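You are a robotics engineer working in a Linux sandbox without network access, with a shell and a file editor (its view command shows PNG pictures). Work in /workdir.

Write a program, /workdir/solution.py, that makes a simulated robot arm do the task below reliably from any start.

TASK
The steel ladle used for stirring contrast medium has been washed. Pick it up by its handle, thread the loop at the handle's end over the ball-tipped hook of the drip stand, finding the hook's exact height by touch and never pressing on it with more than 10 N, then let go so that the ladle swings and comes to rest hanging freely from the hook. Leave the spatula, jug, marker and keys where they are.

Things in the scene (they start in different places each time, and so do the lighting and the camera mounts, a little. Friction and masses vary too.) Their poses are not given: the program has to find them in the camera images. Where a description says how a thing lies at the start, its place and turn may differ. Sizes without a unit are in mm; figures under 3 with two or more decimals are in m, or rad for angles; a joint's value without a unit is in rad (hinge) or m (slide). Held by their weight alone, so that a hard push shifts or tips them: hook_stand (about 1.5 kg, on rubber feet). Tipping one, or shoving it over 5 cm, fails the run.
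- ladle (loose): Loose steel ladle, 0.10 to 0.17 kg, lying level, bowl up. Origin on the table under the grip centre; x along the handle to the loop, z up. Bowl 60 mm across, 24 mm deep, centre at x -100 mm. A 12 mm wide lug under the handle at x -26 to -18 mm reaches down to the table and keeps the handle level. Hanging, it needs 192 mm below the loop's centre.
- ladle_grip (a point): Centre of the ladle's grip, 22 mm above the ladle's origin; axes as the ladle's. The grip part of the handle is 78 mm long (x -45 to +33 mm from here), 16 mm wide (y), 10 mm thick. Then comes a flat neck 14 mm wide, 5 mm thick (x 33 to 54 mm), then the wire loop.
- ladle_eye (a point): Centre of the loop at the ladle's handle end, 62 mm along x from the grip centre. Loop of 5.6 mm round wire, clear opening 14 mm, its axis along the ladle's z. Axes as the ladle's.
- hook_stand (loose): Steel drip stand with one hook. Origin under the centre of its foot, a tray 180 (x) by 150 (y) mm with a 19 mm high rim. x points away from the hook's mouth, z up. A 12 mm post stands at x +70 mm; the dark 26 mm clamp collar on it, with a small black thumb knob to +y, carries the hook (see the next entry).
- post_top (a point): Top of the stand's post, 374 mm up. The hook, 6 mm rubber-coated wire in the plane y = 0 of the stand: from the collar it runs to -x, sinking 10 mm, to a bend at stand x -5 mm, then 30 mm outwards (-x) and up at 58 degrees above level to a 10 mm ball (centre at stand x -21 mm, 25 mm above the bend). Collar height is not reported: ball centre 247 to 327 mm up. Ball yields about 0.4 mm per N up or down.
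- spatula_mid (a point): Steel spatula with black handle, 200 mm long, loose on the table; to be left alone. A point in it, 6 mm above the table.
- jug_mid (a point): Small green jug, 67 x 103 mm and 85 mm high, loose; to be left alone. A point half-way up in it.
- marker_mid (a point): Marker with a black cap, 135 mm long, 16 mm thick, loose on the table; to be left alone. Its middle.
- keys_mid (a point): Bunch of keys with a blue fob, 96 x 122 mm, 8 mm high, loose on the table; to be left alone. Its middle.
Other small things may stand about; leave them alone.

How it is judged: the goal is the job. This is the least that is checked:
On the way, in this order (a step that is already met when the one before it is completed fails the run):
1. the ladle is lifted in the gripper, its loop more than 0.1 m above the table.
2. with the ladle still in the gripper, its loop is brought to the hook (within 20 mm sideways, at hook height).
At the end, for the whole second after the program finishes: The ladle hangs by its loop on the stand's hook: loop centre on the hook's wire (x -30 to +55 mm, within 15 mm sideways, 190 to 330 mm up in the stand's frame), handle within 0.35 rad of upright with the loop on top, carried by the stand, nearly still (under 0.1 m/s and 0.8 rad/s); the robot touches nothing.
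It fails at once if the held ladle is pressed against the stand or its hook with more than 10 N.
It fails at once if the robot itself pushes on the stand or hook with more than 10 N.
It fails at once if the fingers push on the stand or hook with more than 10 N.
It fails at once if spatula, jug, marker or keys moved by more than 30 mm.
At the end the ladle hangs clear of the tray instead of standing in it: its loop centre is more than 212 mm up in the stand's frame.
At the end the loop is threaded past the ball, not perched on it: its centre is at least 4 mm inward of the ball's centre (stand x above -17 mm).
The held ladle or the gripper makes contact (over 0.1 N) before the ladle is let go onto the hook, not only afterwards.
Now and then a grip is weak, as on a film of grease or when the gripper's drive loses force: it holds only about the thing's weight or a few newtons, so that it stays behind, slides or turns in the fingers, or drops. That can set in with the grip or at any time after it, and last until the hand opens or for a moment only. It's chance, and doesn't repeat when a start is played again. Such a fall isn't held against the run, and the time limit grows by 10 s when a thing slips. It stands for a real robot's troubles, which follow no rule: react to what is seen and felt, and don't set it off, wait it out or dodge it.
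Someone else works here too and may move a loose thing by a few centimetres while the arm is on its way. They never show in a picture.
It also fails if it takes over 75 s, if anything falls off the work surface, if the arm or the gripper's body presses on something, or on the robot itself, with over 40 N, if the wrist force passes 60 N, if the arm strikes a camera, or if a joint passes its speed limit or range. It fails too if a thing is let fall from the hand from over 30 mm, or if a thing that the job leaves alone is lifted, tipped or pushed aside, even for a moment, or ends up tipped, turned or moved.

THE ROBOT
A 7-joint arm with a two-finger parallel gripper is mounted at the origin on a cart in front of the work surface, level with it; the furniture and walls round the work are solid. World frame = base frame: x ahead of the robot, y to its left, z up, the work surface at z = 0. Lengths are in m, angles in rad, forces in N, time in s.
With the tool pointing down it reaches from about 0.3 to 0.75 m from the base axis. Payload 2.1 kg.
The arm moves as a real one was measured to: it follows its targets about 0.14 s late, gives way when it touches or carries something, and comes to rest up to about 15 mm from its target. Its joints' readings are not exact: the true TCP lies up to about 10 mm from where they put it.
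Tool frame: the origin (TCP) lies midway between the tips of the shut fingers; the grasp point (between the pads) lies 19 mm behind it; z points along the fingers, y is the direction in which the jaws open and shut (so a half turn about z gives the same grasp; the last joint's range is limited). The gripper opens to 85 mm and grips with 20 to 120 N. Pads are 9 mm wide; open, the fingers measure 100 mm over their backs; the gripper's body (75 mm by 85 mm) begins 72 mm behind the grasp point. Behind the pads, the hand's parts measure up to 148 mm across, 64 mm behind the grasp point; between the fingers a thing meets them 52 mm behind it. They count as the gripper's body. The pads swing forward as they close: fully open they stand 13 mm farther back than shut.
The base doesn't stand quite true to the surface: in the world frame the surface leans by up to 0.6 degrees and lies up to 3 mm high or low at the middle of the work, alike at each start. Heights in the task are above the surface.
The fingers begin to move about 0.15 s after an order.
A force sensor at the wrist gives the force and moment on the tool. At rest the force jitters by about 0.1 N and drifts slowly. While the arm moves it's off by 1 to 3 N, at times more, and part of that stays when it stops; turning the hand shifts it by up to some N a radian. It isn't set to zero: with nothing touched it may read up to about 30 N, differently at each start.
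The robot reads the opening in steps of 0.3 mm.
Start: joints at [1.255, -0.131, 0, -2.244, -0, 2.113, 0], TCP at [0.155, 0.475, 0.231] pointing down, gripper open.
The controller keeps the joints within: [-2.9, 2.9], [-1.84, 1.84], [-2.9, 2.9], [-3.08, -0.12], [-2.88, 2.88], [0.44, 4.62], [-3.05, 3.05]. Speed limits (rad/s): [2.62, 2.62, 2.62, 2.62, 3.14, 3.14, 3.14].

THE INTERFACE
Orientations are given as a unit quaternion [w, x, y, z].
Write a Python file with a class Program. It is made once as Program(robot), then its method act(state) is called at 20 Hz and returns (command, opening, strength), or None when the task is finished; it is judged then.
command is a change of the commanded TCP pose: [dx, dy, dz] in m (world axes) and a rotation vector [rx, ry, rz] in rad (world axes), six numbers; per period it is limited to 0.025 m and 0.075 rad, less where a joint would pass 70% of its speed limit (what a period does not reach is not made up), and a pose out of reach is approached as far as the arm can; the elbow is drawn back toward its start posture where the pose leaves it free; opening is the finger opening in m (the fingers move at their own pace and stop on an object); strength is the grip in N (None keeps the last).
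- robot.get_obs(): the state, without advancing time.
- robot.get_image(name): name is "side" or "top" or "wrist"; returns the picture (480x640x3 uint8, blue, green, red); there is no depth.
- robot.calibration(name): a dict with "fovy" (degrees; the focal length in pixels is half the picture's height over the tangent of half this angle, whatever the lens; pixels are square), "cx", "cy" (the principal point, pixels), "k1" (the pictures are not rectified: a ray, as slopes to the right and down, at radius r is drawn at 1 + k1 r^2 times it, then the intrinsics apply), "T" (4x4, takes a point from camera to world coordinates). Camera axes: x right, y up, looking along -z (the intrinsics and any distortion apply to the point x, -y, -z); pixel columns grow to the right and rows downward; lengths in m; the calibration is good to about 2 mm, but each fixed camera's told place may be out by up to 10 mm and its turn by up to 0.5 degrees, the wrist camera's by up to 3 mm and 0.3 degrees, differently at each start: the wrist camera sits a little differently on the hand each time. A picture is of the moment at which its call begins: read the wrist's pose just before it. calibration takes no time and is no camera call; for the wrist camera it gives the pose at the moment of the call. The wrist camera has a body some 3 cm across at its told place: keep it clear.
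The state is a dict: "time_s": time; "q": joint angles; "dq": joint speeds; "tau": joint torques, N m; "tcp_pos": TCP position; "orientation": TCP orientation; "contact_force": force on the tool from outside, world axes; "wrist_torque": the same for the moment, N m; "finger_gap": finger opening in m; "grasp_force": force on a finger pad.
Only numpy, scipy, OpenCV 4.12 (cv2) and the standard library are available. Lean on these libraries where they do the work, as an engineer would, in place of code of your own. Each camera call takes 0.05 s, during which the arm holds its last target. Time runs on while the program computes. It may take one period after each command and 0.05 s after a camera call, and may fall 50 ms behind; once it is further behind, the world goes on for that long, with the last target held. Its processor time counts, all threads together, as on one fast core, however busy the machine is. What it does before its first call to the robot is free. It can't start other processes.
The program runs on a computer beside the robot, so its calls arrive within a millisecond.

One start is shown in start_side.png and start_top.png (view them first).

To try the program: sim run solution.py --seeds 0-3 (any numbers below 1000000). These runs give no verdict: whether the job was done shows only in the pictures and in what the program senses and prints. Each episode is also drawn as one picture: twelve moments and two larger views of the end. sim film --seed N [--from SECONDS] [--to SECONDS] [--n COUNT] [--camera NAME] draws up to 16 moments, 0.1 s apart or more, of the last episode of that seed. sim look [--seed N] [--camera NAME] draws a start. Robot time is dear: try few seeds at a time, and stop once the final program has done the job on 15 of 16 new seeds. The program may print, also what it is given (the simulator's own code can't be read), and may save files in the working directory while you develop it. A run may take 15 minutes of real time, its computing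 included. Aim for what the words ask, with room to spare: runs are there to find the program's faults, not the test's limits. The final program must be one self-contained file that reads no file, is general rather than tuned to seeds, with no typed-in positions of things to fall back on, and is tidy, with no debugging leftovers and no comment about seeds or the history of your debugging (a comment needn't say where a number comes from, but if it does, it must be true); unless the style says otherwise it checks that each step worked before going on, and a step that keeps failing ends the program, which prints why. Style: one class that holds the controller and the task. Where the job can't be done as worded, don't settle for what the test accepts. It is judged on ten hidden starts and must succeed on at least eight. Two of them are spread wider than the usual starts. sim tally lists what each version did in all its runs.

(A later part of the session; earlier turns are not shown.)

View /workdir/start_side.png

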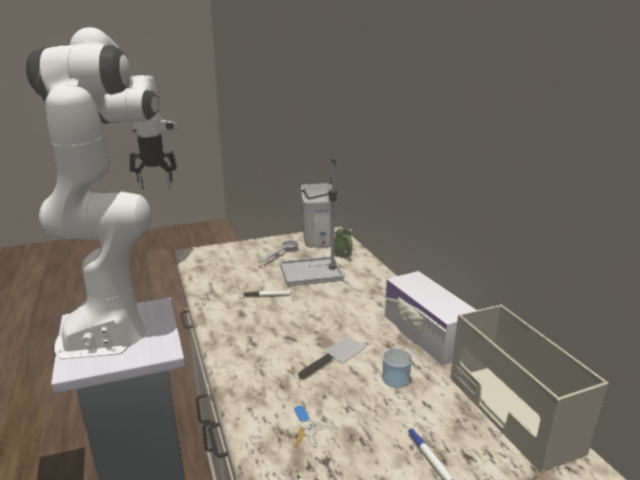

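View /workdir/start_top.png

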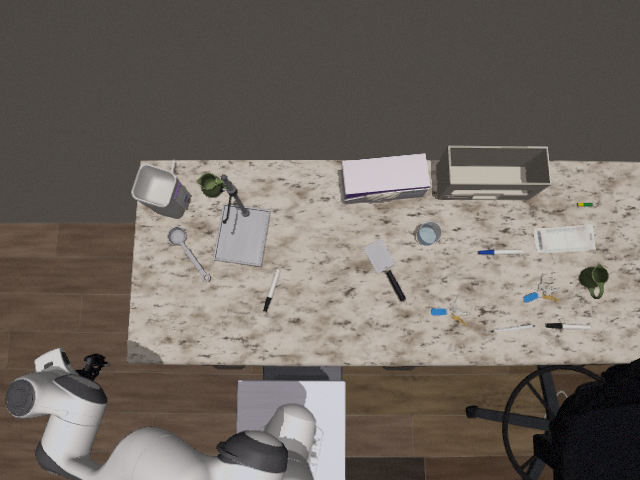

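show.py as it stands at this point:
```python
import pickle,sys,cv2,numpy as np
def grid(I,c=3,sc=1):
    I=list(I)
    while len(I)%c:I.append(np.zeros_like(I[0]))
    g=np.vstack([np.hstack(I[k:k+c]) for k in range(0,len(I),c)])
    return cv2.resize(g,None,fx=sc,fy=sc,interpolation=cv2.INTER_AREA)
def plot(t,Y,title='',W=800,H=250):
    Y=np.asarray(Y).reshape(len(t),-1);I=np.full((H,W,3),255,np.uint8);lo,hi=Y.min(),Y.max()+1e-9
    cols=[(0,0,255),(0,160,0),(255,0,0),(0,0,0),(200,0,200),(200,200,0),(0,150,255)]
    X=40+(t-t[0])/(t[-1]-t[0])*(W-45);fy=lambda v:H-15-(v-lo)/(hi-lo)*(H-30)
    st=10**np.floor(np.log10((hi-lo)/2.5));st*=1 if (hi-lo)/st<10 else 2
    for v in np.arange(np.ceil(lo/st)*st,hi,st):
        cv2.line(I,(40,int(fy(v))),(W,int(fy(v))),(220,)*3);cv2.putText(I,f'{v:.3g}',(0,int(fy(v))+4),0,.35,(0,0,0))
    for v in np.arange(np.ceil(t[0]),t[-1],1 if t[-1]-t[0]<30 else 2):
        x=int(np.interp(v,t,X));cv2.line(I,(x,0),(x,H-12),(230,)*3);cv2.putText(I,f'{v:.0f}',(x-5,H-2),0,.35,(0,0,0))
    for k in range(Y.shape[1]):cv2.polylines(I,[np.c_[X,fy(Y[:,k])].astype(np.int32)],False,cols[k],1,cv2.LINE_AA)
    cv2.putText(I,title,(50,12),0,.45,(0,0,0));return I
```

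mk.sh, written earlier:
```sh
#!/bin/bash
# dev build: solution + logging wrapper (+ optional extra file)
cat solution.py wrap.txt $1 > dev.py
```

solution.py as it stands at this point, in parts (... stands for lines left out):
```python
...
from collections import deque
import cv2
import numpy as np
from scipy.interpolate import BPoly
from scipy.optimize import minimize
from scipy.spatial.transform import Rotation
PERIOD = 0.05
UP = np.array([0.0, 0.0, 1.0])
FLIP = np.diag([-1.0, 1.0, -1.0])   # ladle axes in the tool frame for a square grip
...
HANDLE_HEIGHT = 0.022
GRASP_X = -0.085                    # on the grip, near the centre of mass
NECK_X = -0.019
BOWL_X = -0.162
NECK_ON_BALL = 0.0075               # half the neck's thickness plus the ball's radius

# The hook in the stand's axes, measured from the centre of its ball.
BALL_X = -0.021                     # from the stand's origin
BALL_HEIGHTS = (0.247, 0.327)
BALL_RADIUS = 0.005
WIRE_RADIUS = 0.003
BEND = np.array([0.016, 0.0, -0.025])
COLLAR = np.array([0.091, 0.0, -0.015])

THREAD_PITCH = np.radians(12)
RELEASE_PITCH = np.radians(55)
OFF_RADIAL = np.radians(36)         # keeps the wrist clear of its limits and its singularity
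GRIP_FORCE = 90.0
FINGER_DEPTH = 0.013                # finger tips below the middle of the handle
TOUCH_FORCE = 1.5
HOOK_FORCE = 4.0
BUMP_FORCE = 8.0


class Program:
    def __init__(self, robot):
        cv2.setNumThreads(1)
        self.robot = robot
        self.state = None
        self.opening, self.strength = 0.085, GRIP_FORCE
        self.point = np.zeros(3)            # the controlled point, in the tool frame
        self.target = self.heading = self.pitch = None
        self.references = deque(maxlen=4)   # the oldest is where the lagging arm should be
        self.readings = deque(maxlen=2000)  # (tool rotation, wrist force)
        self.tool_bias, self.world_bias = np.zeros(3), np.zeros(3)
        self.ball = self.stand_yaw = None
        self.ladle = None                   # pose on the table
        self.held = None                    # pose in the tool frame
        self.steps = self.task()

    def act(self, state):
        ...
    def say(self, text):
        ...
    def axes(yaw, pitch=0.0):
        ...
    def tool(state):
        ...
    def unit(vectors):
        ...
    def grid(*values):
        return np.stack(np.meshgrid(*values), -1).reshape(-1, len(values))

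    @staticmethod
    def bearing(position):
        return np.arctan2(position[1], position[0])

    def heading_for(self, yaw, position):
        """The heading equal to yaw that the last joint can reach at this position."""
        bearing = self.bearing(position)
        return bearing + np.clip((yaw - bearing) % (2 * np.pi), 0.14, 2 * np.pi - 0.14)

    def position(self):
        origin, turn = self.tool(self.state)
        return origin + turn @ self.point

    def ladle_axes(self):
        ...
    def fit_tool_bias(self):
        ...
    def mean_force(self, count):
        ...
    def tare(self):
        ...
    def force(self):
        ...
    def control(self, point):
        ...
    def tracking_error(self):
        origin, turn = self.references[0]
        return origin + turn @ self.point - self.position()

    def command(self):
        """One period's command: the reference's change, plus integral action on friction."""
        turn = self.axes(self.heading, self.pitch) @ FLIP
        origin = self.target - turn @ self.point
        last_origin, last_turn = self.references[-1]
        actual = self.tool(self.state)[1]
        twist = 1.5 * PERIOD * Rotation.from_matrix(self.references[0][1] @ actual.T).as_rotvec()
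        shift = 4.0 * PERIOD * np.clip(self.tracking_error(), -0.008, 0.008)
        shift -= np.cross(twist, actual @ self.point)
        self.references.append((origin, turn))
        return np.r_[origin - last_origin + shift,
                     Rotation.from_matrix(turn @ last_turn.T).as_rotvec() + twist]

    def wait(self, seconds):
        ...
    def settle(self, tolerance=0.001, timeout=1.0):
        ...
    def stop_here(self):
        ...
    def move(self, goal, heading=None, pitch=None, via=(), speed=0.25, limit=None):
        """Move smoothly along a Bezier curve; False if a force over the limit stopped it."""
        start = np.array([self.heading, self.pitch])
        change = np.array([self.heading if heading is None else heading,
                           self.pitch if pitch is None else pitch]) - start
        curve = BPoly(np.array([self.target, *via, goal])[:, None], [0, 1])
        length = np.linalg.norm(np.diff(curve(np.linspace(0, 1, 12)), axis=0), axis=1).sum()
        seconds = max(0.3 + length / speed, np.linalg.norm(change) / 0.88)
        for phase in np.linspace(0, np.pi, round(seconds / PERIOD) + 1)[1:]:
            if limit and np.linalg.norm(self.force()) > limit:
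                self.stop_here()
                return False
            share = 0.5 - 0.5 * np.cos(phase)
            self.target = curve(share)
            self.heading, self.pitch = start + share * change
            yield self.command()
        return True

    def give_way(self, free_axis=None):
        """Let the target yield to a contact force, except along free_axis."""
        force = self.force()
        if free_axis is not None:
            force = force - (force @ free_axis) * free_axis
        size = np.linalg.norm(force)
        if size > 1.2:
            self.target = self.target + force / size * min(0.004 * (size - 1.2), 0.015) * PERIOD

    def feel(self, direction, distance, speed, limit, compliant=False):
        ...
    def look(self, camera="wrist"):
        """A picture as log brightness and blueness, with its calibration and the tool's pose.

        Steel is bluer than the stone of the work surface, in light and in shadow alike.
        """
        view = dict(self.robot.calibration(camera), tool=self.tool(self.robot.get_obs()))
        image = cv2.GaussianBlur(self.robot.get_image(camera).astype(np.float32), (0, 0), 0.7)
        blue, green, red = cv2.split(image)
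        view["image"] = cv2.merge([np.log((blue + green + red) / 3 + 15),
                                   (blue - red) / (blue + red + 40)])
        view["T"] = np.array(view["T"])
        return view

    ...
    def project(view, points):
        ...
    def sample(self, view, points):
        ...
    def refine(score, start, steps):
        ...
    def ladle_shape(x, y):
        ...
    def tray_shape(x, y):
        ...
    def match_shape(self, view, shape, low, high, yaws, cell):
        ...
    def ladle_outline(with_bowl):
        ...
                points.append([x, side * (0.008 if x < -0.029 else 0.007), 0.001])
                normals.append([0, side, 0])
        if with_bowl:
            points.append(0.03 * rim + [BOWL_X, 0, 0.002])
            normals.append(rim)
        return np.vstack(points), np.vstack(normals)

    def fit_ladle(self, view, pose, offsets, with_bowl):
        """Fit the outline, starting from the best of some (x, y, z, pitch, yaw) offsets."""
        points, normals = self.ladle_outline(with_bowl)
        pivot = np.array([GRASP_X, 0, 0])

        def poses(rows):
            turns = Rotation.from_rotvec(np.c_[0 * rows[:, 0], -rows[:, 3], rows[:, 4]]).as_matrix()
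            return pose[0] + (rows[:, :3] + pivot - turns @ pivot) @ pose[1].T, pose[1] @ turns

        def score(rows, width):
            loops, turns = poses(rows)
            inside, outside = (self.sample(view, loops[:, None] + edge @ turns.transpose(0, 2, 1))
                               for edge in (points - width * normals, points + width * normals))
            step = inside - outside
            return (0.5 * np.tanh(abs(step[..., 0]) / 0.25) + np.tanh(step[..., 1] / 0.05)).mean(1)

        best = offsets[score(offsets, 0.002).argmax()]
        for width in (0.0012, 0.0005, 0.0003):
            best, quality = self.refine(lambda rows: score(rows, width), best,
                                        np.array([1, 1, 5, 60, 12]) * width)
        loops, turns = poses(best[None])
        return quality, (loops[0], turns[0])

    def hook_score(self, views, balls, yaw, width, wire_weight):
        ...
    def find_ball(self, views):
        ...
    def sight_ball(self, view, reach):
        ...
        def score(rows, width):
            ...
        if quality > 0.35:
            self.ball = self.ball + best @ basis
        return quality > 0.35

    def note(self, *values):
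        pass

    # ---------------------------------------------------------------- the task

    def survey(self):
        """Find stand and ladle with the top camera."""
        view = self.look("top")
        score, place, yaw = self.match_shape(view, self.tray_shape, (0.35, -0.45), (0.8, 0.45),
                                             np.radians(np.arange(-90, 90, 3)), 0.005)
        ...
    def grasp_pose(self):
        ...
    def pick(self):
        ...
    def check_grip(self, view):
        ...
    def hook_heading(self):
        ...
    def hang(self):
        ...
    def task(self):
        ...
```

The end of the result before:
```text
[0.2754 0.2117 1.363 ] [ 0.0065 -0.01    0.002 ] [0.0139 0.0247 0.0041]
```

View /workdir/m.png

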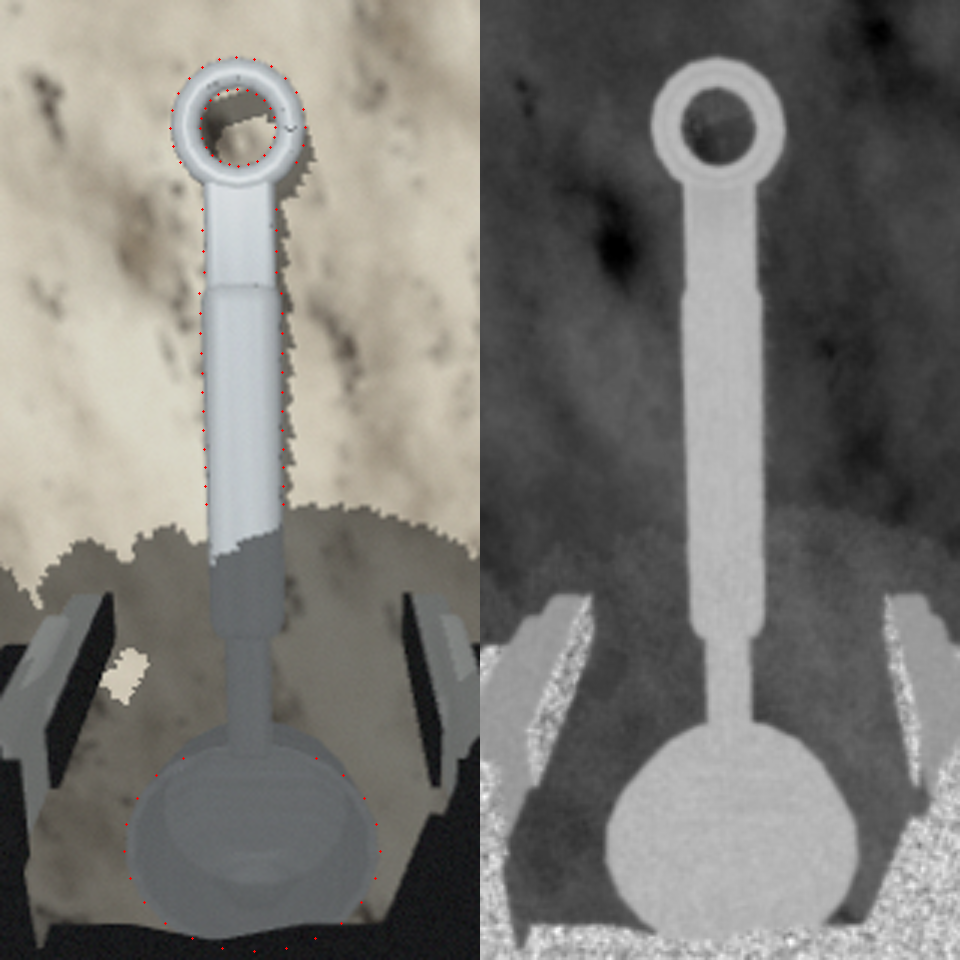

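```bash
cd /workdir; cat > ed.py <<'E'
s=open('solution.py').read()
def rep(a,b):
    global s
    assert s.count(a)==1,a
    s=s.replace(a,b)
rep('''        self.references = deque(maxlen=4)   # the oldest is where the lagging arm should be
''','''        self.references = deque(maxlen=6)   # recent tool poses asked for
''')
rep('''        self.held = None                    # pose in the tool frame
''','''        self.free_spot = None               # where it was first gripped: (place, heading)
        self.held = None                    # pose in the tool frame, None if unusable
        self.slips = 0                      # seen during the present grip
        self.time_limit = TIME_LIMIT
''')
rep('''BUMP_FORCE = 8.0
''','''BUMP_FORCE = 8.0
TIME_LIMIT = 75.0
''')
rep('''        origin, turn = self.references[0]
        return origin + turn @ self.point - self.position()
''','''        """Where the lagging arm should have the controlled point by now, less where it is."""
        due = [origin + turn @ self.point for origin, turn in list(self.references)[:4]]
        return np.mean(due, axis=0) - self.position()
''')
rep("self.references[0][1] @ actual.T","self.references[1][1] @ actual.T")
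rep("shift = 4.0 * PERIOD","shift = 3.5 * PERIOD")
rep('''    def heading_for(self, yaw, position):
        """The heading equal to yaw that the last joint can reach at this position."""
        bearing = self.bearing(position)
        return bearing + np.clip((yaw - bearing) % (2 * np.pi), 0.14, 2 * np.pi - 0.14)
''','''    def heading_for(self, yaw, position, near=None):
        """The heading for a yaw, wound as close to near as can be, within the last joint's range."""
        bearing = self.bearing(position)
        near = bearing + np.pi if near is None else near
        heading = near + (yaw - near + np.pi) % (2 * np.pi) - np.pi
        return np.clip(heading, bearing + 0.14, bearing + 2 * np.pi - 0.14)
''')
a=s.index("        curve = BPoly");b=s.index("    def give_way")
s=s[:a]+'''        path = BPoly(np.array([self.target, *via, goal])[:, None], [0, 1])(np.linspace(0, 1, 60))
        run = np.r_[0, np.cumsum(np.linalg.norm(np.diff(path, axis=0), axis=1) + 1e-9)]
        seconds = max(0.3 + run[-1] / speed, np.linalg.norm(change) / 0.9)
        for phase in np.linspace(0, np.pi, round(seconds / PERIOD) + 1)[1:]:
            if limit and np.linalg.norm(self.force()) > limit:
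                self.stop_here()
                return False
            share = 0.5 - 0.5 * np.cos(phase)
            self.target = np.array([np.interp(share * run[-1], run, axis) for axis in path.T])
            heading, self.pitch = start + share * change
            self.heading = self.heading_for(heading, self.target, heading)
            yield self.command()
        return True

'''+s[b:]
rep('''    def fit_ladle(self, view, pose, offsets, with_bowl):
        """Fit the outline, starting from the best of some (x, y, z, pitch, yaw) offsets."""
        points, normals = self.ladle_outline(with_bowl)
''','''    def fit_ladle(self, view, pose, offsets, in_hand):
        """Fit the outline, starting from the best of some (x, y, z, pitch, yaw) offsets.

        One picture hardly tells height from pitch, so the fit is drawn toward a handle that
        stays between the pads if it is in the hand, and toward a level one if it is not.
        """
        points, normals = self.ladle_outline(with_bowl=not in_hand)
        pull = np.array([0, 0, 500, 0, 0] if in_hand else [0, 0, 0, 5, 0])
''')
rep('''            return (0.5 * np.tanh(abs(step[..., 0]) / 0.25) + np.tanh(step[..., 1] / 0.05)).mean(1)
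''','''            edges = 0.5 * np.tanh(abs(step[..., 0]) / 0.25) + np.tanh(step[..., 1] / 0.05)
            return edges.mean(1) - rows ** 2 @ pull
''')
a=s.index("    # ---------------------------------------------------------------- the task")
s=s[:a]+'''    def swing_speed(self, before, after):
        """Speed of the hanging ladle's handle and bowl between two pictures, in m/s."""
        bend = self.ball + self.axes(self.stand_yaw) @ BEND
        top, bottom = self.project(after, bend - np.outer([0.04, -BOWL_X + 0.03], UP)).astype(int)
        region = np.s_[max(top[1], 0):bottom[1] + 10, max(bottom[0] - 60, 0):bottom[0] + 60]
        greys = [cv2.convertScaleAbs(np.exp(view["image"][region][..., 0])) for view in (before, after)]
        flow = cv2.DISOpticalFlow_create(cv2.DISOPTICAL_FLOW_PRESET_MEDIUM).calc(*greys, None)
        pixels = np.percentile(np.linalg.norm(flow - np.median(flow, axis=(0, 1)), axis=2), 97)
        pixels_per_metre = np.linalg.norm(bottom - top) / (-BOWL_X - 0.01)
        return pixels / pixels_per_metre / (after["time"] - before["time"])

    # ---------------------------------------------------------------- finding and gripping

    def fail(self, reason):
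        self.say(reason)
        return False

    def survey(self):
        """Find stand and ladle with the top camera."""
        view = self.look("top")
        score, place, yaw = self.match_shape(view, self.tray_shape, (0.35, -0.45), (0.8, 0.45),
                                             np.radians(np.arange(-90, 90, 3)), 0.005)
        if score < 0.7:
            raise RuntimeError("the stand is not to be seen")
        self.stand_yaw = yaw
        self.ball = place * [1, 1, 0] + self.axes(yaw) @ [BALL_X, 0, np.mean(BALL_HEIGHTS)]
        score, place, yaw = self.match_shape(view, self.ladle_shape, (0.22, -0.55), (0.78, 0.55),
                                             np.radians(np.arange(0, 360, 6)), 0.004)
        self.note("survey", self.ball, self.stand_yaw, score, place, yaw)
        self.ladle = self.lying(place, yaw)

    def lying(self, place, yaw):
        return place - GRASP_X * self.axes(yaw)[:, 0], self.axes(yaw)

    def grasp_pose(self, near=None):
        loop, turn = self.ladle
        place = loop + GRASP_X * turn[:, 0]
        return place, self.heading_for(self.bearing(turn[:, 0]), place, near)

    def travel(self, goal, heading):
        """Take the empty hand somewhere: straight if it is near, else over the stand's post."""
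        far = np.linalg.norm((goal - self.target)[:2]) > 0.1 or abs(heading - self.heading) > 1
        via = [np.r_[p[:2], z] for p, z in ((self.target, 0.53), (goal, 0.6), (goal, 0.46))]
        yield from self.move(goal, heading, 0.0, via if far else (), speed=0.28)
        yield from self.wait(0.3)

    def measure_ladle(self, view):
        near = np.arange(-0.004, 0.005, 0.002)
        quality, pose = self.fit_ladle(view, self.ladle,
                                       self.grid(near, near, 3 * near, [0], 8 * near), False)
        self.note("fit", quality, pose[0], pose[1][:, 0])
        if quality > 0.3:
            self.ladle = self.lying(pose[0] + GRASP_X * pose[1][:, 0], self.bearing(pose[1][:, 0]))
        return quality > 0.3

    def pick(self):
        """Look at the ladle from close by, grip it and lift it; True if it is firmly held."""
        self.control(np.zeros(3))
        self.opening = 0.05
        place, heading = self.grasp_pose()
        yield from self.travel(place - 0.04 * self.ladle[1][:, 0] + 0.13 * UP, heading)
        self.fit_tool_bias()
        view = self.look()
        score, place, yaw = self.match_shape(view, self.ladle_shape, place - 0.07, place + 0.07,
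                                             heading + np.radians(np.arange(-30, 31, 3)), 0.002)
        self.note("wrist match", score, place, yaw)
        self.ladle = self.lying(place, yaw)
        if score < 0.55 or not self.measure_ladle(view):
            self.ladle = None
            return self.fail("the ladle is not where it was seen")
        place, heading = self.grasp_pose(self.heading)
        yield from self.move(place + 0.03 * UP, heading, speed=0.15)
        yield from self.settle(0.003, 0.3)
        if not self.measure_ladle(self.look()):
            return self.fail("the ladle has moved")
        self.tare()
        place, heading = self.grasp_pose(self.heading)
        place = place - FINGER_DEPTH * UP
        if not (yield from self.move(place, heading, speed=0.06, limit=BUMP_FORCE)):
            yield from self.move(self.target + 0.005 * UP)
            if self.target[2] > place[2] + 0.016:
                return self.fail("the fingers met something above the handle")
        yield from self.settle(0.0015, 0.4)
        self.free_spot = self.free_spot or (self.target, self.heading)
        self.held = np.array([GRASP_X, 0, self.position()[2] - self.ladle[0][2]]), FLIP
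        self.opening, self.strength = 0.0, GRIP_FORCE
        yield from self.wait(0.7)
        self.note("grip", self.state["finger_gap"], self.state["grasp_force"], self.force(), self.held[0])
        spot = self.target, self.heading
        self.slips = 0
        self.check_grip(self.look(), 0.008)
        self.readings.clear()
        yield from self.move(self.target + 0.11 * UP, speed=0.15)
        yield from self.wait(0.15)
        if not self.slips and self.check_grip(self.look()):
            return True
        yield from self.set_down(*spot)
        return self.fail("the grip did not hold")

    def gripping(self):
        return self.opening == 0 and self.state["finger_gap"] > 0.004

    def check_grip(self, view, tolerance=0.0015):
        """Measure the ladle in the hand; True if it has not moved in the fingers."""
        before, self.held = self.held, None
        if before is not None and self.gripping():
            origin, turn = view["tool"]
            offsets = self.grid(np.arange(-0.03, 0.031, 0.002), [-0.002, 0, 0.002], [0],
                                np.radians(np.arange(-30, 46, 3)), [0])
            quality, (loop, axes) = self.fit_ladle(
                view, (origin + turn @ before[0], turn @ before[1]), offsets, True)
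            loop, axes = (loop - origin) @ turn, turn.T @ axes
            self.note("held", quality, loop * 1e3, axes[:, 0], self.state["grasp_force"])
            if quality > 0.2 and abs(axes[2, 0]) < 0.3 and abs(loop[0] - GRASP_X) < 0.025:
                self.held = loop, axes
                if np.linalg.norm((loop - before[0]) * [1, 1, 0.25]) < tolerance:
                    return True
        self.slips += 1
        self.time_limit = TIME_LIMIT + 10
        return self.fail("the ladle has slipped")

    def set_down(self, place, heading):
        """Lower the ladle onto the table from above place, and open the hand."""
        if self.gripping():
            self.control(np.zeros(3))
            yield from self.wait(0.2)
            self.tare()
            self.strength = 20.0            # lets a ladle that has turned swivel back level
            yield from self.feel(-UP, self.target[2] - place[2], 0.05, BUMP_FORCE, compliant=True)
            yield from self.wait(0.3)
            self.ladle = self.lying(np.r_[self.target[:2], HANDLE_HEIGHT], heading)
        self.opening, self.held = 0.05, None
        yield from self.wait(0.5)

    # ---------------------------------------------------------------- hanging

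    def hook_heading(self):
        bearing = self.bearing(self.ball)
        off = self.stand_yaw - bearing
        return self.heading_for(bearing + np.copysign(max(abs(off), OFF_RADIAL), off), self.ball)

    def standoff(self, heading, side):
        """A place for the loop above any hook, with the ball in clear view beside it."""
        return self.ball * [1, 1, 0] + self.axes(heading) @ [-0.06, 0.04 * side, BALL_HEIGHTS[1] + 0.045]

    def turning_place(self, position):
        """A place on the robot's side of position, where the ladle has room to turn."""
        radius = np.clip(np.linalg.norm(self.ball[:2]) - 0.19, 0.3, 0.38)
        return self.axes(self.bearing(position)) @ [radius, 0, 0.18]

    def carry(self):
        heading = self.hook_heading()
        goal = self.standoff(heading, 1) - self.axes(heading, THREAD_PITCH) @ FLIP @ self.held[0]
        via = [self.turning_place(self.target)] * 2 + [goal - 0.08 * self.axes(heading)[:, 0]]
        yield from self.move(goal, heading, THREAD_PITCH, via)

    def locate_hook(self):
        """Triangulate the ball from two standoffs, then sight it from close by."""
        self.control(self.held[0])
        views = []
        for side in (1, -1):
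            goal = self.standoff(self.heading, side)
            if np.linalg.norm(goal - self.target) > 0.002:
                yield from self.move(goal, speed=0.15)
            yield from self.wait(0.3)
            views.append(self.look())
            if not self.check_grip(views[-1]):
                return False
        quality, ball, yaw = self.find_ball(views)
        self.note("ball", quality, ball, yaw)
        if quality < 0.45:
            return self.fail("the hook is not to be seen")
        self.ball, self.stand_yaw = ball, yaw
        self.fit_tool_bias()
        self.tare()
        along, _, normal = self.ladle_axes().T
        if not (yield from self.move(ball - 0.028 * along + 0.022 * normal, speed=0.12, limit=HOOK_FORCE)):
            return self.fail("met something on the way to the hook")
        yield from self.settle(0.002, 0.2)
        return self.sight_ball(self.look(), 0.005) or self.fail("the ball has moved")

    def touch_ball(self):
        """Find the ball's height by lowering the ladle's flat neck onto it."""
        along, _, normal = self.ladle_axes().T
        yield from self.move(self.ball - NECK_X * along + 0.019 * normal, speed=0.08, limit=HOOK_FORCE)
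        yield from self.settle(0.002, 0.3)
        self.tare()
        if not (yield from self.feel(-normal, 0.025, 0.009, TOUCH_FORCE)):
            return self.fail("the ball was not felt")
        normal = self.ladle_axes()[:, 2]
        rise = (self.position() - self.ball) @ normal - NECK_ON_BALL + BALL_YIELD * self.force() @ normal
        self.note("touch", rise * 1e3, self.force(), self.tool_bias)
        self.ball = self.ball + rise * normal
        self.say(f"felt the ball {self.ball[2] * 1000:.0f} mm up")
        return True

    def thread(self):
        """Centre the loop on the ball, pass it over, and take it half-way down the wire."""
        normal = self.ladle_axes()[:, 2]
        yield from self.move(self.ball + 0.013 * normal, via=[self.target + 0.012 * normal], speed=0.05)
        yield from self.settle(0.0015, 0.5)
        view = self.look()
        if not self.check_grip(view):
            return False
        if not self.sight_ball(view, 0.004):
            return self.fail("the ball is not to be seen through the loop")
        self.control(self.held[0])
        self.target = self.ball + 0.013 * normal
        yield from self.settle(0.001, 0.8)
        self.tare()
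        for goal, speed in ((self.ball - 0.004 * normal, 0.008), (self.ball + 0.016 * self.stem(), 0.012)):
            way = goal - self.target
            if (yield from self.feel(self.unit(way), np.linalg.norm(way), speed, HOOK_FORCE, compliant=True)):
                break
        yield from self.wait(0.2)
        view = self.look()
        self.check_grip(view)
        if self.held is None or not self.sight_ball(view, 0.004):
            return self.fail("the ball is not to be seen above the loop")
        self.control(self.held[0])
        depth = (self.ball - self.position()) @ self.ladle_axes()[:, 2]
        self.note("threaded", depth * 1e3, self.force())
        return depth > 0.006 or self.fail("the loop did not pass the ball")

    def stem(self):
        """Direction of the wire from the ball down to the bend."""
        return self.axes(self.stand_yaw) @ self.unit(BEND)

    def tilt(self, pitch):
        """Turn the ladle about its threaded loop, giving way to the wire."""
        rate, deadline = 0.0, self.state["time_s"] + 7
        while abs(pitch - self.pitch) > 0.005 and self.state["time_s"] < deadline and self.gripping():
            left = pitch - self.pitch
            wanted = np.clip(3 * left, -0.28, 0.28) if np.linalg.norm(self.force()) < 3 else 0.0
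            rate += np.clip(wanted - rate, -0.05, 0.012) if left > 0 else np.clip(wanted - rate, -0.012, 0.05)
            self.pitch += rate * PERIOD
            self.give_way()
            yield self.command()

    def seat(self):
        """Tilt the ladle toward hanging and lower it until the hook takes its weight."""
        yield from self.tilt(RELEASE_PITCH)
        self.note("tilted", (self.position() - self.ball) @ self.axes(self.stand_yaw) * 1e3, self.force())
        if not self.gripping():
            return True
        seated = yield from self.feel(self.stem(), 0.028, 0.011, TOUCH_FORCE, compliant=True)
        self.note("seated", seated, (self.position() - self.ball) @ self.axes(self.stand_yaw) * 1e3, self.force())
        if seated or not self.check_grip(self.look()):
            return True                     # a ladle that slides in the fingers is held by the hook
        yield from self.feel(-self.stem(), 0.028, 0.02, HOOK_FORCE, compliant=True)
        yield from self.tilt(THREAD_PITCH)
        return self.fail("the hook was not felt under the loop")

    def back_off(self):
        """Lift the loop off and clear of the hook."""
        if (self.target - self.ball)[2] < 0 and self.gripping():
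            way = self.ball - self.target
            yield from self.feel(self.unit(way), np.linalg.norm(way), 0.012, HOOK_FORCE, compliant=True)
        rise = self.ball[2] + 0.03 - self.target[2]
        if (yield from self.feel(UP, rise, 0.02, HOOK_FORCE, compliant=True)):
            raise RuntimeError("the ladle is caught on the hook")

    def hang(self):
        """Bring the held ladle to rest on the hook; False if the grip fails first."""
        yield from self.carry()
        for _ in range(4):
            near = yield from self.locate_hook()
            if near and (yield from self.touch_ball()) and (yield from self.thread()) and (yield from self.seat()):
                return True
            if near:
                yield from self.back_off()
                if self.held is not None:
                    self.check_grip(self.look())
            if self.held is None or self.slips > 1:
                return False
        raise RuntimeError("the loop could not be threaded")

    def let_go(self):
        """Open the hand, withdraw and watch the swing die down; False if nothing swings there."""
        self.opening = 0.085
        yield from self.wait(0.35)
        yield from self.move(self.target - 0.08 * self.tool(self.state)[1][:, 2], speed=0.2)
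        yield from self.wait(0.4)
        speeds = []
        while self.state["time_s"] < self.time_limit - 2:
            speeds.append(self.swing_speed(self.look(), self.look()))
            if len(speeds) >= 8 and max(speeds[-8:]) < STILL_SPEED:
                break
            yield np.zeros(6)
        self.note("swing", np.array(speeds[::3]))
        if speeds and max(speeds) < STILL_SPEED:
            return self.fail("the ladle is not swinging on the hook")
        self.say("the ladle hangs on the hook")
        return True

    def take_back(self):
        """Return a badly held ladle to where it first lay."""
        place, heading = self.free_spot
        self.control(np.zeros(3))
        via = [self.target - 0.08 * self.axes(self.heading)[:, 0]] + [self.turning_place(place)] * 2
        yield from self.move(place + 0.12 * UP, heading, 0.0, via)
        self.ladle = None
        yield from self.set_down(place, heading)

    def task(self):
        origin, turn = self.tool(self.state)
        self.target, self.pitch = origin, 0.0
        self.heading = self.heading_for(self.bearing(-turn[:, 0]), origin)
        self.references.extend([(origin, turn)] * self.references.maxlen)
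        parking = self.target, self.heading
        self.survey()
        for _ in range(5):
            if self.ladle is None:
                self.control(np.zeros(3))
                yield from self.travel(*parking)
                self.survey()
            if not (yield from self.pick()):
                continue
            if (yield from self.hang()) and (yield from self.let_go()):
                return
            self.ladle = None
            if self.gripping():
                yield from self.take_back()
        raise RuntimeError("the ladle could not be kept in the hand")
'''
rep('''        view = dict(self.robot.calibration(camera), tool=self.tool(self.robot.get_obs()))
''','''        state = self.robot.get_obs()
        view = dict(self.robot.calibration(camera), tool=self.tool(state), time=state["time_s"])
''')
rep("BALL_RADIUS = 0.005\n","BALL_RADIUS = 0.005\nBALL_YIELD = 0.0004                 # m per N\n")
rep("TIME_LIMIT = 75.0\n","STILL_SPEED = 0.025                 # of the bowl, m/s\nTIME_LIMIT = 75.0\n")
open('solution.py','w').write(s)
E
python3 ed.py; sed -i 's/s.tracking_error(),s.force(),/s.tracking_error(),s.force() if s.readings else np.zeros(3),/' wrap.txt; ./mk.sh; sim run dev.py --seeds 1-4
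```

```text
seed 1: ran (81.12 s, 0.62 s of it while the program computed)
  peaks (forces smoothed over 0.04 s; joint_speed as a share of its limit): {'wrist_N': 7.26, 'joint_speed': 0.52}
  printed:
      0.0 #0 survey [0.49  0.08  0.287] 0.262 0.901 [ 0.404 -0.314  0.022] 0.628
      5.1 #1 wrist match 0.895 [ 0.414 -0.326  0.022] 0.681
      5.1 #1 fit 0.459 [ 0.481 -0.271  0.031] [0.778 0.627 0.029]
      6.8 #2 fit 0.573 [ 0.481 -0.271  0.03 ] [0.779 0.626 0.037]
      8.9 #2 grip 0.011 90.927 [-0.793  0.478  3.933] [-0.085  0.    -0.012]
      8.9 #3 held 0.764 [-83.846   4.394 -15.088] [-0.998  0.017 -0.057] 90.927
     10.1 #4 held 0.777 [-83.875   4.423 -15.321] [-0.998  0.018 -0.061] 90.336
     12.7 #5 held 0.7 [-83.846   4.401 -15.453] [-0.997  0.02  -0.071] 90.342
     13.9 #6 held 0.281 [-82.601   3.365 -46.681] [-0.876  0.005 -0.482] 90.343
     13.9 s  the ladle has slipped
     20.5 #7 wrist match 0.876 [ 0.412 -0.325  0.022] 0.729
     20.5 #7 fit 0.471 [ 0.478 -0.268  0.03 ] [0.762 0.647 0.025]
     21.9 #8 fit 0.571 [ 0.478 -0.269  0.031] [0.762 0.646 0.036]
     24.0 #8 grip 0.011 91.803 [-0.46   0.025  0.973] [-0.085  0.    -0.013]
     24.0 #9 held 0.756 [-84.12    3.415 -14.98 ] [-0.998  0.007 -0.059] 91.803
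     25.2 #10 held 0.777 [-84.147   3.463 -14.721] [-0.998  0.008 -0.065] 91.544
     27.8 #11 held 0.682 [-84.234   3.562 -14.169] [-0.999  0.011 -0.051] 91.537
     29.0 #12 held 0.208 [-58.456   2.214 -61.549] [-0.759 -0.001 -0.651] 91.538
     29.0 s  the ladle has slipped
     35.6 #13 wrist match 0.907 [ 0.412 -0.325  0.022] 0.677
     35.6 #13 fit 0.477 [ 0.48  -0.269  0.03 ] [0.772 0.636 0.021]
     37.0 #14 fit 0.57 [ 0.479 -0.27   0.031] [0.772 0.635 0.036]
     39.2 #14 grip 0.011 91.663 [0.191 0.294 0.746] [-0.085  0.    -0.013]
     39.2 #15 held 0.752 [-84.185   3.382 -14.803] [-0.999  0.006 -0.052] 91.663
     40.4 #16 held 0.777 [-84.158   3.429 -15.251] [-0.999  0.009 -0.053] 91.469
     43.0 #17 held 0.683 [-84.127   2.729 -18.615] [-0.995  0.002 -0.104] 94.986
     44.2 #18 held 0.253 [-60.648   1.312 -62.595] [-0.728 -0.016 -0.685] 94.987
     44.2 s  the ladle has slipped
     50.8 #19 wrist match 0.916 [ 0.414 -0.323  0.022] 0.677
     50.8 #19 fit 0.475 [ 0.481 -0.27   0.032] [0.78  0.624 0.037]
     52.2 #20 fit 0.563 [ 0.48  -0.27   0.031] [0.78  0.625 0.03 ]
     54.5 #20 grip 0.014 28.332 [-0.383  0.163 -0.972] [-0.085  0.    -0.013]
     54.5 #21 held 0.772 [-84.367   2.712 -15.772] [-0.998 -0.002 -0.064] 28.332
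     55.7 #22 held 0.796 [-84.085   2.673 -20.671] [-0.994 -0.    -0.114] 94.816
     58.3 #23 held 0.579 [-85.473   4.004  -9.82 ] [-0.997  0.025  0.07 ] 94.816
     58.3 s  the ladle has slipped
     59.0 #24 held 0.68 [-84.166   2.665 -20.413] [-0.995  0.002 -0.096] 94.812
     59.0 s  the ladle has slipped
     65.7 #25 wrist match 0.917 [ 0.412 -0.323  0.022] 0.677
     65.7 #25 fit 0.48 [ 0.481 -0.269  0.03 ] [0.78  0.626 0.023]
     67.1 #26 fit 0.568 [ 0.48  -0.27   0.031] [0.78  0.625 0.035]
     69.3 #26 grip 0.011 91.506 [0.055 0.175 1.266] [-0.085  0.    -0.013]
     69.3 #27 held 0.769 [-84.16    3.378 -15.286] [-0.998  0.007 -0.055] 91.506
     70.5 #28 held 0.787 [-84.2     3.404 -15.305] [-0.998  0.007 -0.065] 91.275
    log 214 q [-0.299 -0.751  0.156 -2.526  0.286  1.88   2.097]
     73.1 #29 held 0.682 [-84.283   3.54  -14.571] [-0.999  0.011 -0.04 ] 91.268
     74.3 #30 held 0.196 [-58.243   2.356 -61.034] [-0.759  0.001 -0.651] 91.269
     74.3 s  the ladle has slipped
     79.8 s  giving up: the ladle could not be kept in the hand
    log 214 q [-0.601  0.32  -0.061 -2.305  0.047  2.625  1.767]
seed 2: ran (95.07 s, 0.62 s of it while the program computed)
  peaks (forces smoothed over 0.04 s; joint_speed as a share of its limit): {'wrist_N': 7.12, 'joint_speed': 0.33}; upsets: ['ladle was moved 19 mm at 4.4 s']
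  printed:
      0.0 #0 survey [0.625 0.065 0.287] -0.262 0.866 [ 0.548 -0.186  0.022] 2.199
      5.0 #1 wrist match 0.916 [ 0.562 -0.192  0.022] 2.147
      5.0 #1 fit 0.519 [ 0.514 -0.121  0.031] [-0.56   0.828  0.022]
      6.4 #2 fit 0.622 [ 0.513 -0.122  0.03 ] [-0.559  0.829  0.016]
      8.6 #2 grip 0.011 91.216 [-1.268  0.331  3.555] [-0.085  0.    -0.013]
      8.6 #3 held 0.795 [-84.644  -0.263 -13.179] [-0.999 -0.004 -0.045] 91.216
      9.9 #4 held 0.825 [-84.615  -0.274 -13.837] [-0.998 -0.006 -0.062] 90.697
     14.2 #5 held 0.333 [-90.142  -0.264 -31.829] [-0.957 -0.004 -0.291] 90.694
     14.2 s  the ladle has slipped
     15.0 #6 held 0.311 [-107.186   -1.092  -24.681] [-0.987 -0.014 -0.159] 90.718
     15.0 s  the ladle has slipped
     23.6 #7 wrist match 0.933 [ 0.563 -0.192  0.022] 2.164
     23.6 #7 fit 0.548 [ 0.515 -0.12   0.031] [-0.554  0.832  0.022]
     24.9 #8 fit 0.619 [ 0.514 -0.121  0.031] [-0.552  0.833  0.021]
     27.0 #8 grip 0.011 91.712 [-0.522 -0.067  2.463] [-0.085  0.    -0.012]
     27.0 #9 held 0.794 [-84.874  -0.577 -13.275] [-0.999 -0.008 -0.052] 91.712
     28.2 #10 held 0.814 [-84.916  -0.557 -13.441] [-0.999 -0.009 -0.051] 91.322
     32.6 #11 held 0.293 [-87.352  -2.465 -39.644] [-0.909 -0.036 -0.415] 91.299
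     32.6 s  the ladle has slipped
     41.1 #12 wrist match 0.929 [ 0.563 -0.192  0.022] 2.164
     41.1 #12 fit 0.544 [ 0.515 -0.12   0.031] [-0.552  0.833  0.022]
     42.5 #13 fit 0.615 [ 0.514 -0.12   0.03 ] [-0.55   0.835  0.016]
     44.9 #13 grip 0.012 89.721 [-0.466  0.383  0.75 ] [-0.085  0.    -0.011]
     44.9 #14 held 0.814 [-84.37   -0.437 -15.481] [-0.998 -0.006 -0.058] 89.721
     46.2 #15 held 0.833 [-84.362  -0.424 -15.871] [-0.998 -0.009 -0.063] 89.493
     50.5 #16 held 0.312 [-85.58   -3.346 -44.289] [-0.904 -0.047 -0.424] 89.465
     50.5 s  the ladle has slipped
     59.1 #17 wrist match 0.919 [ 0.563 -0.192  0.022] 2.164
     59.1 #17 fit 0.544 [ 0.516 -0.12   0.031] [-0.556  0.831  0.02 ]
     60.4 #18 fit 0.625 [ 0.515 -0.121  0.031] [-0.554  0.832  0.02 ]
     62.4 #18 grip 0.011 91.987 [-0.185  0.655  3.081] [-0.085  0.    -0.012]
     62.4 #19 held 0.782 [-85.228  -0.67  -13.228] [-0.999 -0.01  -0.045] 91.987
     63.7 #20 held 0.808 [-85.285  -0.642 -12.969] [-0.999 -0.01  -0.053] 91.531
     68.0 #21 held 0.378 [-85.693  -0.096 -27.031] [-0.96  -0.005 -0.279] 94.898
     68.0 s  the ladle has slipped
     68.8 #22 held 0.33 [-105.577   -1.018  -22.807] [-0.982 -0.018 -0.188] 94.927
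     68.8 s  the ladle has slipped
    log 178 q [-0.247  0.253 -0.086 -2.019  0.025  2.266  0.597]
     77.3 #23 wrist match 0.925 [ 0.565 -0.192  0.022] 2.164
     77.3 #23 fit 0.536 [ 0.516 -0.12   0.031] [-0.558  0.829  0.019]
     78.7 #24 fit 0.617 [ 0.515 -0.121  0.031] [-0.557  0.83   0.025]
     80.7 #24 grip 0.011 91.758 [-0.23   0.193  3.029] [-0.085  0.    -0.012]
     80.7 #25 held 0.786 [-85.318  -0.819 -13.569] [-0.999 -0.011 -0.042] 91.758
     82.0 #26 held 0.81 [-85.401  -0.819 -13.479] [-0.999 -0.012 -0.053] 91.302
     86.3 #27 held 0.29 [-87.48   -2.625 -40.496] [-0.903 -0.037 -0.428] 91.286
     86.3 s  the ladle has slipped
     93.8 s  giving up: the ladle could not be kept in the hand
    log 178 q [-0.298  0.46  -0.032 -2.062  0.029  2.524  0.629]
seed 3: stopped at 75.00 s: out of time (75.0 s, 0.56 s of it while the program computed)
  peaks (forces smoothed over 0.04 s; joint_speed as a share of its limit): {'wrist_N': 7.88, 'joint_speed': 0.41}; upsets: ['ladle was moved 25 mm at 2.5 s']
  printed:
      0.0 #0 survey [ 0.559 -0.051  0.287] 0.052 0.916 [0.368 0.262 0.022] 5.341
      3.5 #1 wrist match 0.877 [0.354 0.304 0.022] 5.341
      3.5 #1 fit 0.399 [0.405 0.233 0.032] [ 0.592 -0.805  0.025]
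      4.8 #2 fit 0.486 [0.405 0.232 0.031] [ 0.593 -0.805  0.016]
      7.2 #2 grip 0.011 91.487 [ 0.161 -0.584 -0.781] [-0.085  0.    -0.014]
      7.2 #3 held 0.647 [-85.936   1.171 -15.172] [-0.999  0.009 -0.035] 91.487
      8.5 #4 held 0.697 [-86.035   1.171 -15.295] [-0.998  0.006 -0.062] 91.494
     14.2 #5 held 0.58 [-85.929   1.145 -15.759] [-0.997  0.004 -0.076] 91.494
     15.4 #6 held 0.297 [-76.837  -0.793 -52.433] [-0.818 -0.023 -0.574] 91.539
     15.4 s  the ladle has slipped
     25.3 #7 wrist match 0.862 [0.355 0.302 0.022] 5.347
     25.3 #7 fit 0.389 [0.406 0.233 0.031] [ 0.605 -0.796  0.022]
     26.6 #8 fit 0.47 [0.407 0.232 0.03 ] [ 0.607 -0.795  0.011]
     28.7 #8 grip 0.011 91.499 [-0.064 -0.508  2.985] [-0.085  0.    -0.013]
     28.7 #9 held 0.638 [-84.559   1.291 -12.111] [-1.     0.011 -0.018] 91.499
     30.0 #10 held 0.695 [-84.584   1.139 -12.486] [-0.998  0.004 -0.066] 91.055
     35.7 #11 held 0.558 [-84.575   1.137 -13.162] [-0.998  0.005 -0.057] 91.041
     36.9 #12 held 0.29 [-76.596  -0.394 -55.182] [-0.802 -0.017 -0.597] 91.087
     36.9 s  the ladle has slipped
     46.8 #13 wrist match 0.871 [0.353 0.304 0.022] 5.347
     46.8 #13 fit 0.38 [0.405 0.234 0.03 ] [ 0.605 -0.796  0.017]
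     48.1 #14 fit 0.475 [0.406 0.233 0.031] [ 0.604 -0.796  0.023]
     50.2 #14 grip 0.011 91.472 [ 0.046 -0.408  2.857] [-0.085  0.    -0.013]
     50.2 #15 held 0.642 [-84.783   1.288 -12.037] [-1.     0.009 -0.026] 91.472
     51.5 #16 held 0.702 [-84.791   1.294 -12.129] [-0.998  0.006 -0.063] 91.029
     57.2 #17 held 0.564 [-84.699   1.241 -13.516] [-0.998  0.006 -0.056] 91.014
     58.4 #18 held 0.281 [-74.834   0.324 -66.162] [-0.718 -0.003 -0.696] 91.058
     58.4 s  the ladle has slipped
     68.3 #19 wrist match 0.868 [0.353 0.304 0.022] 5.347
     68.3 #19 fit 0.387 [0.406 0.234 0.031] [ 0.607 -0.794  0.022]
     69.6 #20 fit 0.458 [0.406 0.233 0.031] [ 0.605 -0.796  0.017]
     71.7 #20 grip 0.011 91.439 [ 0.067 -0.752  2.84 ] [-0.085  0.    -0.013]
     71.7 #21 held 0.641 [-84.788   1.528 -12.294] [-0.999  0.013 -0.029] 91.439
     73.0 #22 held 0.696 [-84.813   1.434 -12.362] [-0.999  0.009 -0.054] 91.002
    log 659 q [ 0.727 -0.083 -0.025 -2.485  0.005  2.406 -1.521]
seed 4: ran (84.38 s, 0.78 s of it while the program computed)
  peaks (forces smoothed over 0.04 s; joint_speed as a share of its limit): {'wrist_N': 8.88, 'joint_speed': 0.43}
  printed:
      0.0 #0 survey [0.625 0.05  0.287] -0.262 0.867 [0.432 0.206 0.022] 2.827
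      3.9 #1 wrist match 0.914 [0.44  0.21  0.022] 2.88
      3.9 #1 fit 0.508 [0.356 0.232 0.029] [-0.968  0.249  0.028]
      5.5 #2 fit 0.624 [0.356 0.231 0.028] [-0.968  0.249  0.012]
      7.6 #2 grip 0.011 90.69 [-1.182 -0.289  3.819] [-0.085  0.    -0.012]
      7.6 #3 held 0.821 [-85.117   0.353 -11.747] [-0.999 -0.004 -0.039] 90.69
      8.9 #4 held 0.857 [-85.097   0.388 -11.845] [-0.999 -0.004 -0.043] 90.108
     12.4 #5 held 0.469 [-84.833   0.363 -13.336] [-0.997 -0.002 -0.079] 90.081
     13.6 #6 held 0.508 [-84.703   0.301 -13.93 ] [-0.997 -0.004 -0.083] 90.084
     13.6 #6 ball 0.749 [0.636 0.058 0.301] -0.249
     15.2 #7 sight 0.972 [-0.802 -0.869]
     18.5 #7 touch 0.182 [-1.236 -0.149  1.289] [-1.278 -0.837 -0.782]
     18.5 s  felt the ball 301 mm up
     19.6 #8 held 0.246 [-58.345  -0.282 -67.112] [-0.646 -0.006 -0.763] 90.116
     19.6 s  the ladle has slipped
     28.2 #9 wrist match 0.933 [0.438 0.21  0.022] 2.89
     28.2 #9 fit 0.513 [0.356 0.232 0.027] [-0.967  0.253  0.016]
     29.9 #10 fit 0.617 [0.356 0.231 0.028] [-0.967  0.254  0.023]
     32.0 #10 grip 0.016 7.281 [ 0.006  0.113 -0.054] [-0.085  0.    -0.012]
     32.0 #11 held 0.825 [-84.784   0.667 -13.159] [-0.999 -0.001 -0.051] 7.281
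     33.3 s  the ladle has slipped
     33.8 s  the grip did not hold
     34.6 #13 wrist match 0.939 [0.44  0.212 0.022] 2.885
     34.6 #13 fit 0.51 [0.358 0.234 0.029] [-0.966  0.258  0.028]
     36.0 #14 fit 0.612 [0.357 0.233 0.027] [-0.966  0.258  0.012]
     38.2 #14 grip 0.011 90.244 [-0.93  -0.111  2.759] [-0.085  0.    -0.012]
     38.2 #15 held 0.822 [-84.604   0.176 -12.865] [-0.998 -0.007 -0.063] 90.244
     39.4 #16 held 0.863 [-84.546   0.265 -12.828] [-0.997 -0.007 -0.075] 89.793
     43.0 #17 held 0.369 [-88.317  -0.706 -30.032] [-0.956 -0.017 -0.293] 89.749
     43.0 s  the ladle has slipped
     43.7 #18 held 0.351 [-89.789  -1.935 -33.46 ] [-0.929 -0.038 -0.368] 89.772
     43.7 s  the ladle has slipped
     51.5 #19 wrist match 0.934 [0.44  0.21  0.022] 2.89
     51.5 #19 fit 0.504 [0.356 0.232 0.029] [-0.967  0.252  0.029]
     53.1 #20 fit 0.621 [0.356 0.231 0.027] [-0.967  0.253  0.007]
     55.3 #20 grip 0.011 90.472 [-0.639  0.097  1.666] [-0.085  0.    -0.012]
     55.3 #21 held 0.827 [-84.7     0.532 -11.732] [-0.999 -0.003 -0.043] 90.472
     56.5 #22 held 0.862 [-84.633   0.56  -12.183] [-0.998 -0.003 -0.06 ] 90.077
     60.1 #23 held 0.353 [-88.544  -0.608 -29.792] [-0.939 -0.022 -0.343] 90.048
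     60.1 s  the ladle has slipped
     67.8 #24 wrist match 0.929 [0.44  0.21  0.022] 2.89
     67.8 #24 fit 0.511 [0.357 0.232 0.029] [-0.969  0.246  0.025]
     69.5 #25 fit 0.606 [0.357 0.232 0.029] [-0.969  0.248  0.02 ]
     71.6 #25 grip 0.011 90.56 [-1.246  0.168  2.249] [-0.085  0.    -0.013]
     71.6 #26 held 0.823 [-84.929   0.541 -11.268] [-0.999 -0.002 -0.033] 90.56
     72.9 #27 held 0.863 [-84.801   0.555 -11.808] [-0.998 -0.004 -0.056] 90.136
    log 517 q [ 0.435 -0.019  0.012 -2.418  0.001  2.4    0.698]
     76.4 #28 held 0.363 [-84.578  -0.736 -30.079] [-0.941 -0.021 -0.337] 90.103
     76.4 s  the ladle has slipped
     83.1 s  giving up: the ladle could not be kept in the hand
    log 517 q [ 0.401  0.235  0.042 -2.449 -0.028  2.686  0.719]
seed 1 drawn, picture: /workdir/pics/film_11_1.png
seed 2 drawn, picture: /workdir/pics/film_11_2.png
seed 3 drawn, picture: /workdir/pics/film_11_3.png
seed 4 drawn, picture: /workdir/pics/film_11_4.png
4 run
```

```bash
cd /workdir; cat > lib.py <<'E'
from show import *
import solution as S,time
np.set_printoptions(precision=3,suppress=True,linewidth=160)
class Fake:
    def calibration(s,n):return s.c
    def get_obs(s):return s.st
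    def get_image(s,n):return s.i
def mk(e):
    r=Fake();n,r.c,r.i,r.st=e;P=S.Program(r);P.state=r.st;return P,P.look()
def load(k):return pickle.load(open(f'd/r{k}.pk','rb'))
E
python3 -c "
from lib import *
I=[];J=[]
for k,js in (('214',(5,6,23,24)),('178',(5,6)),('659',(6,)),('517',(5,6,7,8,12,17,18))):
    log,im=load(k)
    for j in js:
        P,v=mk(im[j]);a=im[j][2][20:320,220:400].copy();cv2.putText(a,f'{k} {j}',(5,20),0,.6,(0,0,255),2);I.append(a)
        J.append(cv2.cvtColor(np.clip(v['image'][20:320,220:400,1]*1500+150,0,255).astype(np.uint8),cv2.COLOR_GRAY2BGR))
cv2.imwrite('m.png',grid(I[:7]+J[:7]+I[7:]+J[7:],7,1.3))
"
```

View /workdir/m.png

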